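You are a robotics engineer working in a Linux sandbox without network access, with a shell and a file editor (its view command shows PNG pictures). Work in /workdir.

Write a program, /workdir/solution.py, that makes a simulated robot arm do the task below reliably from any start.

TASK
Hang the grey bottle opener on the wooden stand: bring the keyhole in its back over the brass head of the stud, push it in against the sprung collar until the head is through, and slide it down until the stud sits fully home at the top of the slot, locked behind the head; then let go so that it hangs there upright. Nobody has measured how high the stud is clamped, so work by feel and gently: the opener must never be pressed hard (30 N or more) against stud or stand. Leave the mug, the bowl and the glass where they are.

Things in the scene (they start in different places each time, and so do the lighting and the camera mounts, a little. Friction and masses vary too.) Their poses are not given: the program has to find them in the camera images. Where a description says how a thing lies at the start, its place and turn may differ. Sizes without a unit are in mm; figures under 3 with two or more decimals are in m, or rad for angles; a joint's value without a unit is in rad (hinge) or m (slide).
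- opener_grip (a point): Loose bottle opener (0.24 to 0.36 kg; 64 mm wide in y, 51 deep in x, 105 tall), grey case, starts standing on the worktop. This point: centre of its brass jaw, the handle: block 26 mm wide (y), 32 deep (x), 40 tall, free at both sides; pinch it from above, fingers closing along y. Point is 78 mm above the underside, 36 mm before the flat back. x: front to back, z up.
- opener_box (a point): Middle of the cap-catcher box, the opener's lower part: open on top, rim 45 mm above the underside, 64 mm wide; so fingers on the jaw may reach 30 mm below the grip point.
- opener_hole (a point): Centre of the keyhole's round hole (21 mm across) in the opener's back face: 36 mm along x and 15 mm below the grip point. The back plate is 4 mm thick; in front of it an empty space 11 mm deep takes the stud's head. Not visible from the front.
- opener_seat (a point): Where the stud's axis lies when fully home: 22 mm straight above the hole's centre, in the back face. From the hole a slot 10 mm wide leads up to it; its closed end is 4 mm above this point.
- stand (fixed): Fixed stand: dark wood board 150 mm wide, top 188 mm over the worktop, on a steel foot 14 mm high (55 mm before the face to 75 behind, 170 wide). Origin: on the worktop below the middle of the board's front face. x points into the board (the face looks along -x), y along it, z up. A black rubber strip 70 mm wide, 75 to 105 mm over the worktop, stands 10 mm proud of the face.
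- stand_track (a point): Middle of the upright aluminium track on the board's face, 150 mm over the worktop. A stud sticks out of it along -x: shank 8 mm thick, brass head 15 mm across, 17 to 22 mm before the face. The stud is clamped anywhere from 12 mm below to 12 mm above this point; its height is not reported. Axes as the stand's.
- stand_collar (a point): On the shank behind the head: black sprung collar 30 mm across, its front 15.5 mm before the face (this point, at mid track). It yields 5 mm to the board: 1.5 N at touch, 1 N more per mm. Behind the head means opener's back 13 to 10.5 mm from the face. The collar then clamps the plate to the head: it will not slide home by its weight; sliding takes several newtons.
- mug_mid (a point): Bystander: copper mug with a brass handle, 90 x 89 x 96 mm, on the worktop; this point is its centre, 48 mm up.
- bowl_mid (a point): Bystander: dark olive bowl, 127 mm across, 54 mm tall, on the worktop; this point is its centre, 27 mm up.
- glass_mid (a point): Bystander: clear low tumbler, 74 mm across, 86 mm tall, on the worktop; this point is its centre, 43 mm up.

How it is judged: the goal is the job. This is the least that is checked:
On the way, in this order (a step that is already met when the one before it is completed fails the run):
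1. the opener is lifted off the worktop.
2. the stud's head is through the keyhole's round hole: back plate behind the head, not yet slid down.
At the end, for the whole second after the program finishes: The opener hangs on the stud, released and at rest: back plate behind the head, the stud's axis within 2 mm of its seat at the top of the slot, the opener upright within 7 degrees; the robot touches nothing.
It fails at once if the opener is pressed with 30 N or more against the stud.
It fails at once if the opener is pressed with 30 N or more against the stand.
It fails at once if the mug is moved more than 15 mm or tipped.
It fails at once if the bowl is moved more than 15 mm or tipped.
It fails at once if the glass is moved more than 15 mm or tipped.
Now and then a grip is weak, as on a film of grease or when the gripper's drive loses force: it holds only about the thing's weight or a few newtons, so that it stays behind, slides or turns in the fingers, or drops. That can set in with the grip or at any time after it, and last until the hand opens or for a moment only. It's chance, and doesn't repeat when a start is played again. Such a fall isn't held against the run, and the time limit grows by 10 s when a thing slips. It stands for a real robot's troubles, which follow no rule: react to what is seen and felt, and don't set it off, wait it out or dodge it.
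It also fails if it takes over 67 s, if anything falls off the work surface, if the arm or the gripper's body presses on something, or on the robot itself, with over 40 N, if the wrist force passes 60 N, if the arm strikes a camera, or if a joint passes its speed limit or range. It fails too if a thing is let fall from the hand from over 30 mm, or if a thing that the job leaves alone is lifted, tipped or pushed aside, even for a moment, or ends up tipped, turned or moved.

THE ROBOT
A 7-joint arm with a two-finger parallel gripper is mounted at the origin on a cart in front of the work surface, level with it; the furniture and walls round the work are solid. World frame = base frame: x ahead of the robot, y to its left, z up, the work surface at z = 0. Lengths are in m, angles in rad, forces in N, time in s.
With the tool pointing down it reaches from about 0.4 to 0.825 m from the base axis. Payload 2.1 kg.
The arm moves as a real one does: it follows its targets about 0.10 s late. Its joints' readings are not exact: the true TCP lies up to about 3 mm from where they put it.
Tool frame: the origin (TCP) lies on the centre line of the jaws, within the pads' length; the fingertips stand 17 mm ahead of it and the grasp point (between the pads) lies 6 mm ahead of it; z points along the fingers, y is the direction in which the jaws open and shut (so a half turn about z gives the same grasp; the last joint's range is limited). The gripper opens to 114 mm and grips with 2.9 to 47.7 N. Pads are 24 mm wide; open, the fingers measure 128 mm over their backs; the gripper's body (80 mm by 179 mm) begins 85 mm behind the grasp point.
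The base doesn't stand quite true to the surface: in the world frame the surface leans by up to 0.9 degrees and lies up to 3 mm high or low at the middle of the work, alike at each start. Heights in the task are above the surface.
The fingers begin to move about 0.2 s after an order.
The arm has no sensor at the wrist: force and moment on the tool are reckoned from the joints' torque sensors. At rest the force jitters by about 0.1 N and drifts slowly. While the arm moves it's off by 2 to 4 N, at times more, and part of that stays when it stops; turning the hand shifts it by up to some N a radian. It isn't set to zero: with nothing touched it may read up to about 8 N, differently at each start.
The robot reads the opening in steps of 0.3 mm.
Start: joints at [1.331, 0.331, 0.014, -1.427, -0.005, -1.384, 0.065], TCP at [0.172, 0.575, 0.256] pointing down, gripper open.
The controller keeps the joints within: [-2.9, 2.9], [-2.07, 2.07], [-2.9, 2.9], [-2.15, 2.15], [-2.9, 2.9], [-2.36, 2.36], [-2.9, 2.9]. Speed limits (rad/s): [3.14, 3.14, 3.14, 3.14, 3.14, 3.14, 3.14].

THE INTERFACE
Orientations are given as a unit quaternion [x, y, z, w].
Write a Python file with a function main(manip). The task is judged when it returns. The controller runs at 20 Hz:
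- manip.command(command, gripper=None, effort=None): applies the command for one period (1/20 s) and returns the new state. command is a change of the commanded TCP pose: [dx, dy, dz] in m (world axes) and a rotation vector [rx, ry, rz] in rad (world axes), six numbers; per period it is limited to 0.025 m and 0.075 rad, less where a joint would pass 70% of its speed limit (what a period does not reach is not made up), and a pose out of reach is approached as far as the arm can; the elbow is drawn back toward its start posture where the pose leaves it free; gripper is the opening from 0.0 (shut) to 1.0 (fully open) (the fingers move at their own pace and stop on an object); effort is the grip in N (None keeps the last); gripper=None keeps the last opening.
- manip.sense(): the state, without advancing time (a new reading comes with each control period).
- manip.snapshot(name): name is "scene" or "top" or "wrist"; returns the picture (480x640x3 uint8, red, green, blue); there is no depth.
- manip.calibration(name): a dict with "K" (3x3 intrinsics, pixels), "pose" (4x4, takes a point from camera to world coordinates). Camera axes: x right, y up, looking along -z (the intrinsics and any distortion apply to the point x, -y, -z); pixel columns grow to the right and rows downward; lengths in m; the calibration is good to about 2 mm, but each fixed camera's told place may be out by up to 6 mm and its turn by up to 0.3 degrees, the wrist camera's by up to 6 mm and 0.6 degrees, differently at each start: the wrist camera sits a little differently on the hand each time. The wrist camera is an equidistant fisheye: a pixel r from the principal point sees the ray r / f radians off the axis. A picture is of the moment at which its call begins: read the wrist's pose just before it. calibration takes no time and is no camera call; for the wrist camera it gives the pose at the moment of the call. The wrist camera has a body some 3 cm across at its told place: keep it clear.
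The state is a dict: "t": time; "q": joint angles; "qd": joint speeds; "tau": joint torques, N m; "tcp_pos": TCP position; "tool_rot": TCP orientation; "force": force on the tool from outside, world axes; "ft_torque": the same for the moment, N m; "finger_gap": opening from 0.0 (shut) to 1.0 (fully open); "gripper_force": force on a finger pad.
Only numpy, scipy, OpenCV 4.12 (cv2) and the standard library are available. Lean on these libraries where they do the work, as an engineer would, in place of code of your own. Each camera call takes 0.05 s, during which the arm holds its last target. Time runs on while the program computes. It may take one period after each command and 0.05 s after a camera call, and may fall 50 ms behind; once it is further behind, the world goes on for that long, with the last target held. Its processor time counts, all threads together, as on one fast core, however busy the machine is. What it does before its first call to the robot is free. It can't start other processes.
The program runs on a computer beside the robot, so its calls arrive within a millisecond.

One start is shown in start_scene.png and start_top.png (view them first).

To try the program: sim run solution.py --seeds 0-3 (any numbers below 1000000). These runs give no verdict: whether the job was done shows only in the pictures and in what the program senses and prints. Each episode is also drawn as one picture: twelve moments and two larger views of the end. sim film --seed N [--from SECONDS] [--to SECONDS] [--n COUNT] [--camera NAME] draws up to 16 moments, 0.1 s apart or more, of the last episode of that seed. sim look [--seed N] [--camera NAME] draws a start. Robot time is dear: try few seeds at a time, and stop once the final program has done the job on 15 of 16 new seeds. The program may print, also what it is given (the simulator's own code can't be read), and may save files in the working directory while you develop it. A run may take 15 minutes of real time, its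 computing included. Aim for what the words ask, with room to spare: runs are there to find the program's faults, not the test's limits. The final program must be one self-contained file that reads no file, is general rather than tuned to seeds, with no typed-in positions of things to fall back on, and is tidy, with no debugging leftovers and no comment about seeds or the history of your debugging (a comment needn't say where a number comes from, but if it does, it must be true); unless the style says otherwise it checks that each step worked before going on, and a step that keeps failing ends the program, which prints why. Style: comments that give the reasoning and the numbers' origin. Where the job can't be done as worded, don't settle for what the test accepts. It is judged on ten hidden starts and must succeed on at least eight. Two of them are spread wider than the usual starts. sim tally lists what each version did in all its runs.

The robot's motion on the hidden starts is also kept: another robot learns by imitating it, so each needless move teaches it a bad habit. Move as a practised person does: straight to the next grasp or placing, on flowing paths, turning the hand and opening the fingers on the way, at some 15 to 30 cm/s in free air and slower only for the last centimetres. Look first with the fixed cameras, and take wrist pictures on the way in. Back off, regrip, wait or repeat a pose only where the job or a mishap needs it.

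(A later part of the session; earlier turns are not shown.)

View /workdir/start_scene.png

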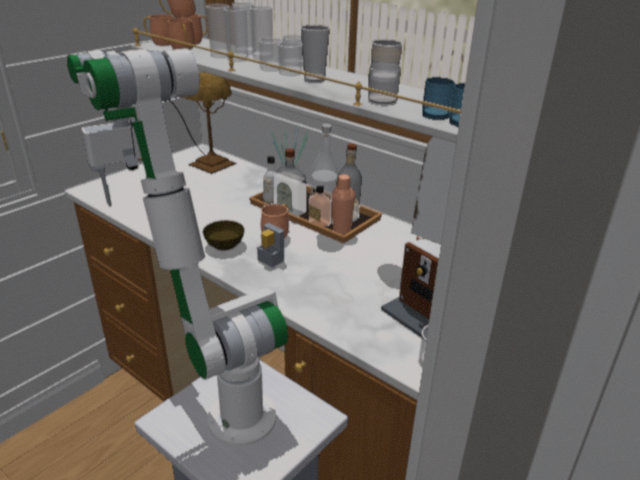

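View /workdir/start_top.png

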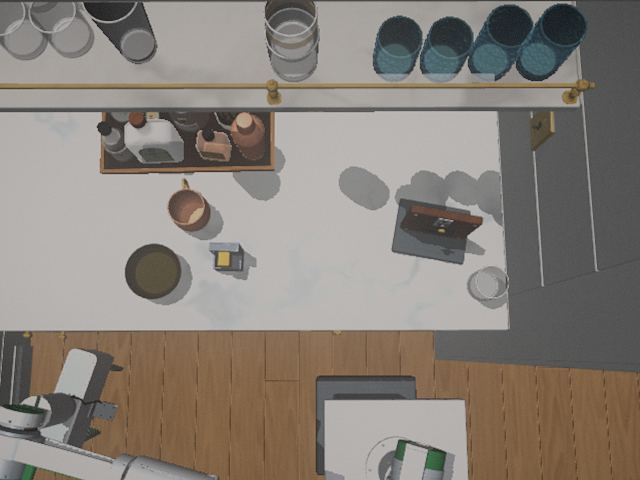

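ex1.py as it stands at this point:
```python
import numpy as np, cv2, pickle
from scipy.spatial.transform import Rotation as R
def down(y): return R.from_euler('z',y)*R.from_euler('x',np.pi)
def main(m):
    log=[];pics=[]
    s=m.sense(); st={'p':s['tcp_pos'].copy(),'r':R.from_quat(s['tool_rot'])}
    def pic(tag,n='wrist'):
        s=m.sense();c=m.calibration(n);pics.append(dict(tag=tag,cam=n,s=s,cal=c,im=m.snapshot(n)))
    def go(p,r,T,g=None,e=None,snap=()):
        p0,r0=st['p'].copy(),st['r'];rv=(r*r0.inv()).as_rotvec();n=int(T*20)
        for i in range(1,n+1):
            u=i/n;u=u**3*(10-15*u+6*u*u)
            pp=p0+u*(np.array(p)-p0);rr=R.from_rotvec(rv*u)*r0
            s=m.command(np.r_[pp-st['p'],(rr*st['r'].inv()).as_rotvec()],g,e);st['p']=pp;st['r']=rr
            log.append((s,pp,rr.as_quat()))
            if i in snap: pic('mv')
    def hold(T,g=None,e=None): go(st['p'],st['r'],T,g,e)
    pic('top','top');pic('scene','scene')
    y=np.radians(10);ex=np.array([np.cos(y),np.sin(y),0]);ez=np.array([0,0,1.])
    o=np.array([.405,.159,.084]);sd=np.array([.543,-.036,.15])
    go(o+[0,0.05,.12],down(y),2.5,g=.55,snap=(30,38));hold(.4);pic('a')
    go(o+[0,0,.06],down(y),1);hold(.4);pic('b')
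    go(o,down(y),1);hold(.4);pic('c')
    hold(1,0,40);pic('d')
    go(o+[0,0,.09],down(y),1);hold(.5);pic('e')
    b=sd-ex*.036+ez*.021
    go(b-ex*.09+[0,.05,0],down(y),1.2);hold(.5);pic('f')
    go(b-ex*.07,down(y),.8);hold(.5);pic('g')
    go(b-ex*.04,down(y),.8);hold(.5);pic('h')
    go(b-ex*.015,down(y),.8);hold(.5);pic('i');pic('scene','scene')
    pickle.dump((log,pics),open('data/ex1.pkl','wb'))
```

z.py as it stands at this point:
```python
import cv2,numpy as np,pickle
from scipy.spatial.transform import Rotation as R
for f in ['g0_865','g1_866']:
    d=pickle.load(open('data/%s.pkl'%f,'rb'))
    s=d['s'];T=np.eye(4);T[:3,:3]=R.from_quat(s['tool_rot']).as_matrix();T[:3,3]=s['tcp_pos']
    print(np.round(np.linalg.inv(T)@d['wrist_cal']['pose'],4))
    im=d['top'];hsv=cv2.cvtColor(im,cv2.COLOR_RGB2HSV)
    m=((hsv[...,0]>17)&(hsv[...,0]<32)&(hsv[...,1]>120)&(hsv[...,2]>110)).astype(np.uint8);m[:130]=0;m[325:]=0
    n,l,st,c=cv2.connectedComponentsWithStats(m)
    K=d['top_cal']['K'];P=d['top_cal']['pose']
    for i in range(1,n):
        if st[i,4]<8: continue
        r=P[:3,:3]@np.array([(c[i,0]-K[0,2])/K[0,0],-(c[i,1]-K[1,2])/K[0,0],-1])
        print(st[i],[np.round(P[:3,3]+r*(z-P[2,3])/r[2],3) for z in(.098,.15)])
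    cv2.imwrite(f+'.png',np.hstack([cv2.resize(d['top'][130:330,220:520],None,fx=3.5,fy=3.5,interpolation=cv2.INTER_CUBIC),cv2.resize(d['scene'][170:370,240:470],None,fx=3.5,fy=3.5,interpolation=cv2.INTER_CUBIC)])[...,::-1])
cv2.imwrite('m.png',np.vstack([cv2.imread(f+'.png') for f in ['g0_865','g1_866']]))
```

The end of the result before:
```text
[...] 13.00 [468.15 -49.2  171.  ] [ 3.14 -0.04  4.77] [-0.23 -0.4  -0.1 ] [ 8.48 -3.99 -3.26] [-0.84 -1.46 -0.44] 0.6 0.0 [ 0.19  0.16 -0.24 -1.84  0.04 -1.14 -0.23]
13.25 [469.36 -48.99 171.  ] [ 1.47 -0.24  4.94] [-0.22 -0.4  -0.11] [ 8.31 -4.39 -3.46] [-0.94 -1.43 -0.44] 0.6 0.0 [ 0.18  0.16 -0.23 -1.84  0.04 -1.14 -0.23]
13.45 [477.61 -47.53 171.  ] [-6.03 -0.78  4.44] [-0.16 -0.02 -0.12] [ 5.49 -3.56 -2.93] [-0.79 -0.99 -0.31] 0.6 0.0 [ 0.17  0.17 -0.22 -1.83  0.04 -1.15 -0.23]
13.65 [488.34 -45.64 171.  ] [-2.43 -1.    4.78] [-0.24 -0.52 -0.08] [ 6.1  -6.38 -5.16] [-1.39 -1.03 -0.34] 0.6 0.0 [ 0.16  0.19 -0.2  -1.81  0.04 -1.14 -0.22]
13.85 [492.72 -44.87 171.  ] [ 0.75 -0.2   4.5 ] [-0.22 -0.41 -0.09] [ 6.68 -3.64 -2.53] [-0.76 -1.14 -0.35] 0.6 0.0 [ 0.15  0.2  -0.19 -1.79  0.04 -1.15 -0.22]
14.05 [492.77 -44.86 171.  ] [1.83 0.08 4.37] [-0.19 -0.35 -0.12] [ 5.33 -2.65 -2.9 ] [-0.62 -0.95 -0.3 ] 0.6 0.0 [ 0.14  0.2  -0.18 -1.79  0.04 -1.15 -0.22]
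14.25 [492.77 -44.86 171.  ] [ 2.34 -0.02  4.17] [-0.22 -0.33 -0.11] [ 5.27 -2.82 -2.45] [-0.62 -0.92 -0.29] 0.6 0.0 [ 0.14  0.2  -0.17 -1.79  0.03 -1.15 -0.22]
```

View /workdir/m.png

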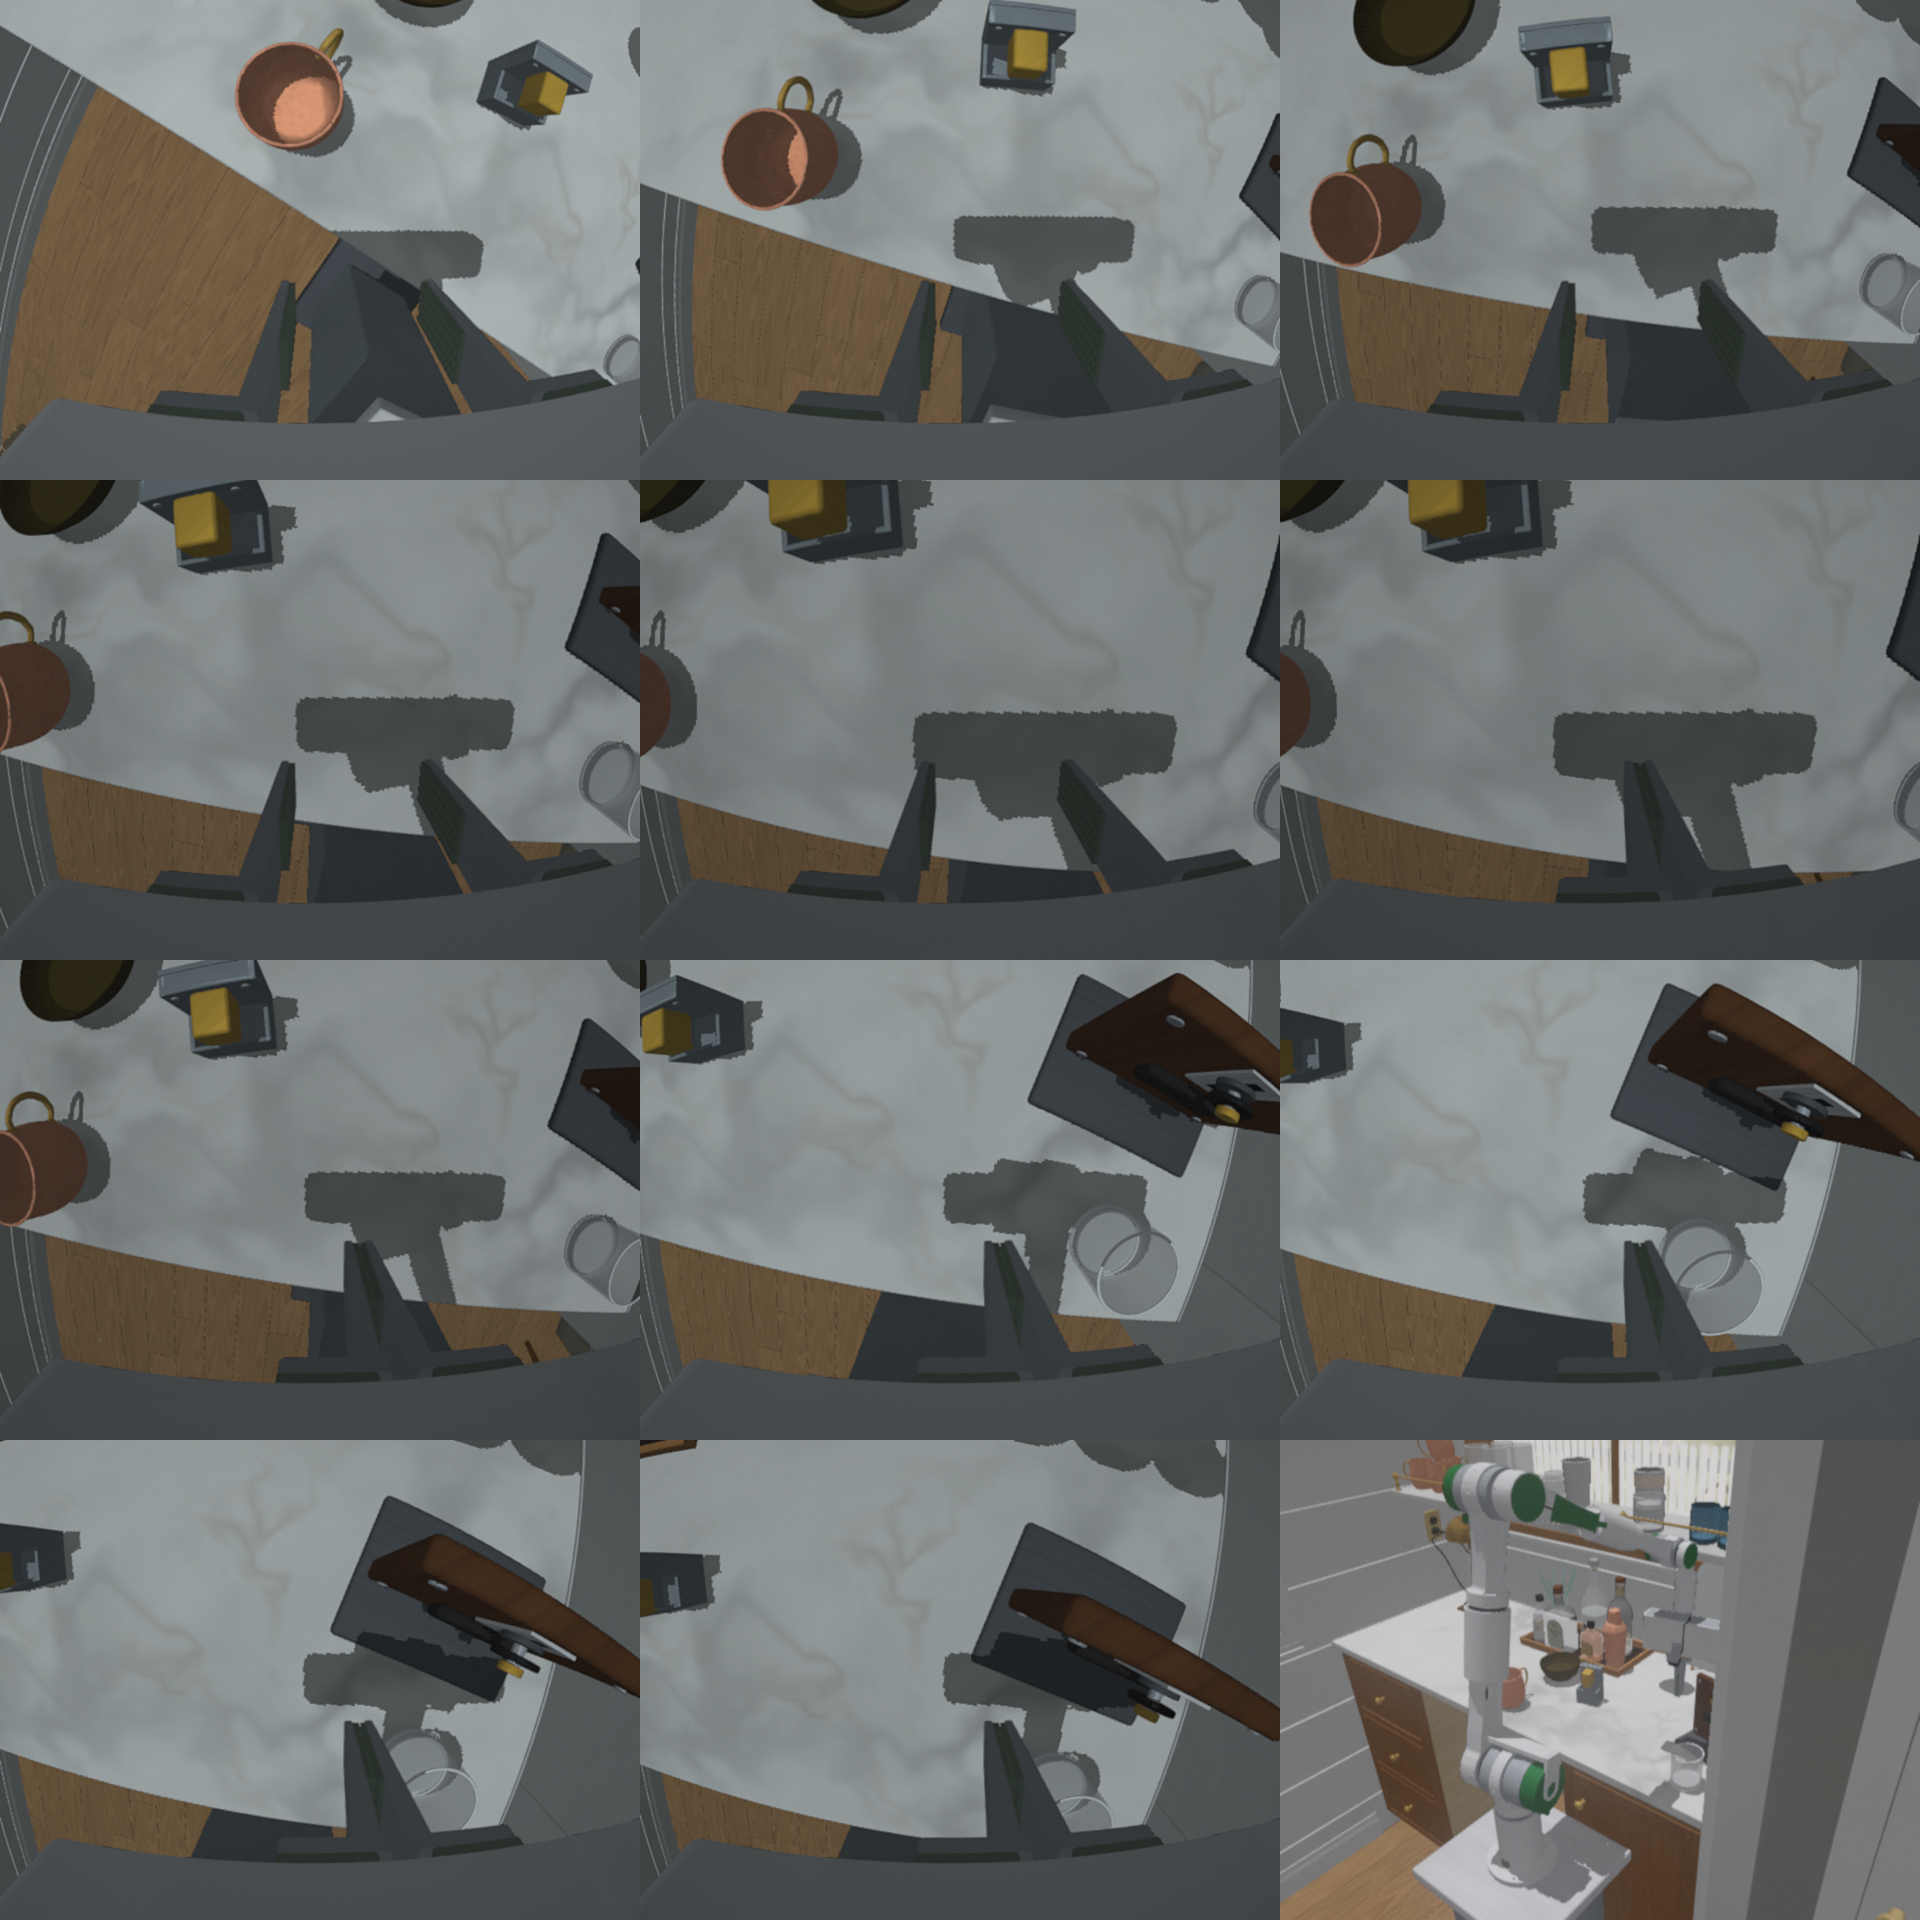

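```bash
cd /workdir; python3 -c "
import pickle,numpy as np
log,pics=pickle.load(open('data/ex1.pkl','rb'))
print(pics[0]['cal']['pose'][:3,3])
for f in ['g0_865','g1_866']:
    d=pickle.load(open('data/%s.pkl'%f,'rb'));print(d['top_cal']['pose'][:3,3],np.abs(d['top'].astype(int)-pics[0]['im']).mean())
"
sed -e 's/o=np.array(\[.405,.159,.084\]);sd=np.array(\[.543,-.036,.15\])/o=np.array([.533,.267,.080]);sd=np.array([.526,-.127,.146])/' -e 's/y=np.radians(10)/y=np.radians(12)/' -e 's/    b=sd-ex/    y=np.radians(-14);ex=np.array([np.cos(y),np.sin(y),0]);b=sd-ex/' -e 's/\[0,.05,0\],down(y),1.2/[0,.05,0],down(y),2/' -e 's/ex1.pkl/ex2.pkl/' ex1.py > ex2.py;  sim run ex2.py --seeds 0; python3 -c "
import cv2,numpy as np,pickle
from scipy.spatial.transform import Rotation as R
np.set_printoptions(precision=2,suppress=True,linewidth=200)
log,pics=pickle.load(open('data/ex2.pkl','rb'))
ims=[p['im'][...,::-1] for p in pics[2:]]
cv2.imwrite('m.png',np.vstack([np.hstack(ims[i:i+3]) for i in range(0,12,3)]))
for s,p,q in log[100::5]: print('%.2f'%s['t'],p*1e3,(s['tcp_pos']-p)*1e3,s['force'],s['ft_torque'],'%.1f %.1f'%(s['finger_gap']*114,s['gripper_force']))
"
```

View /workdir/m.png

```text
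[0.25196801 0.20247037 1.40431192]
[0.2518016  0.19174785 1.39990252] 30.592763671875
[0.25196801 0.20247037 1.40431192] 1.9222211371527778
seed 0: ran (16.6 s)
  peaks (forces smoothed over 0.04 s; joint_speed as a share of its limit): {'wrist_N': 6.15, 'joint_speed': 0.26}
seed 0 drawn, picture: /workdir/pics/film_4_0.png
1 run
5.35 [533.   267.    86.21] [ 1.29 -0.2  11.56] [ 7.1  -2.96 -1.98] [-0.64 -1.22 -0.37] 62.6 0.0
5.60 [533. 267.  80.] [ 1.77 -0.04  4.99] [ 7.24 -3.65 -2.67] [-0.73 -1.27 -0.38] 62.6 0.0
5.85 [533. 267.  80.] [ 1.8  -0.05  4.04] [ 7.71 -3.3  -3.  ] [-0.71 -1.33 -0.4 ] 62.6 0.0
6.15 [533. 267.  80.] [ 1.57 -0.16  3.25] [ 8.27 -3.01 -3.29] [-0.68 -1.42 -0.42] 62.6 0.0
6.40 [533. 267.  80.] [ 1.62 -0.13  3.77] [ 8.73 -3.29 -3.46] [-0.73 -1.52 -0.45] 48.0 0.0
6.65 [533. 267.  80.] [1.46 0.42 4.28] [ 8.1  -2.89 -3.95] [-0.7  -1.41 -0.41] 26.1 39.7
6.90 [533. 267.  80.] [ 1.62 -0.23  4.38] [ 7.03 -2.17 -4.97] [-0.63 -1.25 -0.37] 26.1 25.0
7.20 [533.   267.    80.77] [ 1.66 -0.22  3.63] [ 7.23 -1.87 -6.4 ] [-0.59 -1.25 -0.36] 26.1 24.9
7.45 [533.   267.   101.17] [-0.99 -1.66 -8.08] [ 8.88 -5.36 -9.69] [-1.28 -1.55 -0.45] 26.1 24.9
7.70 [533.   267.   141.43] [ 1.66 -0.47 -9.49] [ 8.16 -3.16 -5.78] [-0.85 -1.41 -0.42] 8.6 0.0
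7.95 [533.  267.  167.6] [ 2.09 -0.05 -0.68] [ 6.72 -3.75 -4.62] [-0.92 -1.15 -0.35] 0.6 0.0
8.20 [533. 267. 170.] [ 1.62 -0.11  4.48] [ 8.68 -2.96 -4.48] [-0.72 -1.49 -0.43] 0.6 0.0
8.45 [533. 267. 170.] [ 1.75 -0.03  4.4 ] [ 8.   -3.18 -3.56] [-0.76 -1.37 -0.41] 0.6 0.0
8.75 [532.85 266.64 170.  ] [2.12 0.45 4.83] [ 7.97 -3.19 -4.19] [-0.77 -1.38 -0.41] 0.6 0.0
9.00 [527.76 254.3  169.88] [5.09 8.53 5.79] [ 7.4  -3.42 -2.72] [-0.76 -1.27 -0.38] 0.6 0.0
9.25 [511.92 215.87 169.51] [ 8.04 17.94  5.11] [ 8.63 -2.83 -2.93] [-0.66 -1.47 -0.43] 0.6 0.0
9.50 [486.28 153.67 168.92] [11.65 24.55  5.5 ] [ 9.1  -2.23 -4.68] [-0.64 -1.58 -0.47] 0.6 0.0
9.75 [456.33  81.04 168.22] [12.86 25.74  5.82] [ 8.02 -5.84 -3.83] [-1.17 -1.35 -0.47] 0.6 0.0
10.00 [429.3   15.46 167.59] [11.07 20.63  5.79] [ 7.62 -5.6  -4.84] [-1.21 -1.23 -0.47] 0.6 0.0
10.25 [411.23 -28.36 167.17] [ 6.95 11.34  5.07] [ 8.46 -6.23 -3.43] [-1.24 -1.47 -0.53] 0.6 0.0
10.50 [404.23 -45.34 167.01] [2.61 2.6  4.68] [ 8.11 -5.46 -3.7 ] [-1.1  -1.32 -0.48] 0.6 0.0
10.75 [403.74 -46.52 167.  ] [2.29 0.34 4.56] [ 8.14 -6.7  -2.63] [-1.28 -1.39 -0.52] 0.6 0.0
11.00 [403.74 -46.52 167.  ] [2.4  1.58 4.58] [ 8.87 -6.6  -4.54] [-1.34 -1.42 -0.54] 0.6 0.0
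11.30 [404.05 -47.4  167.  ] [1.5  0.43 4.57] [ 6.63 -7.54 -4.71] [-1.51 -1.04 -0.48] 0.6 0.0
11.55 [411.2  -67.58 167.  ] [-4.68 11.66  3.99] [ 7.57 -5.17 -4.13] [-1.11 -1.24 -0.46] 0.6 0.0
11.80 [421.14 -95.68 167.  ] [-2.    8.36  4.17] [ 9.42 -5.35 -4.28] [-1.13 -1.52 -0.53] 0.6 0.0
12.05 [ 423.15 -101.36  167.  ] [ 0.98 -0.91  4.45] [ 7.64 -7.51 -4.82] [-1.46 -1.23 -0.51] 0.6 0.0
12.30 [ 423.15 -101.36  167.  ] [ 1.88 -0.1   4.23] [ 6.91 -6.41 -4.44] [-1.32 -1.12 -0.46] 0.6 0.0
12.60 [ 423.21 -101.37  167.  ] [ 2.72 -0.08  4.75] [ 8.12 -6.21 -3.82] [-1.25 -1.3  -0.49] 0.6 0.0
12.85 [ 431.16 -103.35  167.  ] [-4.86  1.1   4.73] [ 8.12 -6.46 -3.47] [-1.27 -1.38 -0.51] 0.6 0.0
13.10 [ 447.02 -107.31  167.  ] [-2.9   1.11  4.84] [ 7.26 -6.08 -3.76] [-1.23 -1.16 -0.47] 0.6 0.0
13.35 [ 452.26 -108.61  167.  ] [1.4  0.04 4.5 ] [ 4.94 -8.56 -3.26] [-1.62 -0.77 -0.42] 0.6 0.0
13.60 [ 452.26 -108.61  167.  ] [ 2.37 -0.03  4.17] [ 4.89 -7.8  -2.95] [-1.47 -0.81 -0.41] 0.6 0.0
13.85 [ 452.26 -108.61  167.  ] [ 3.33 -0.23  5.06] [ 6.2  -7.43 -3.07] [-1.43 -1.   -0.45] 0.6 0.0
14.15 [ 456.62 -109.7   167.  ] [-1.49  0.79  4.78] [ 6.03 -6.37 -3.11] [-1.28 -1.   -0.43] 0.6 0.0
14.40 [ 469.84 -113.    167.  ] [-3.49  1.02  4.67] [ 7.5  -9.28 -2.84] [-1.7  -1.23 -0.54] 0.6 0.0
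14.65 [ 476.46 -114.65  167.  ] [0.73 0.15 4.5 ] [ 7.07 -7.83 -5.25] [-1.57 -1.11 -0.5 ] 0.6 0.0
14.90 [ 476.51 -114.66  167.  ] [1.98 0.05 4.3 ] [ 7.06 -7.65 -4.49] [-1.52 -1.15 -0.5 ] 0.6 0.0
15.15 [ 476.51 -114.66  167.  ] [ 2.62 -0.12  4.07] [ 5.93 -7.71 -4.03] [-1.51 -0.97 -0.45] 0.6 0.0
```

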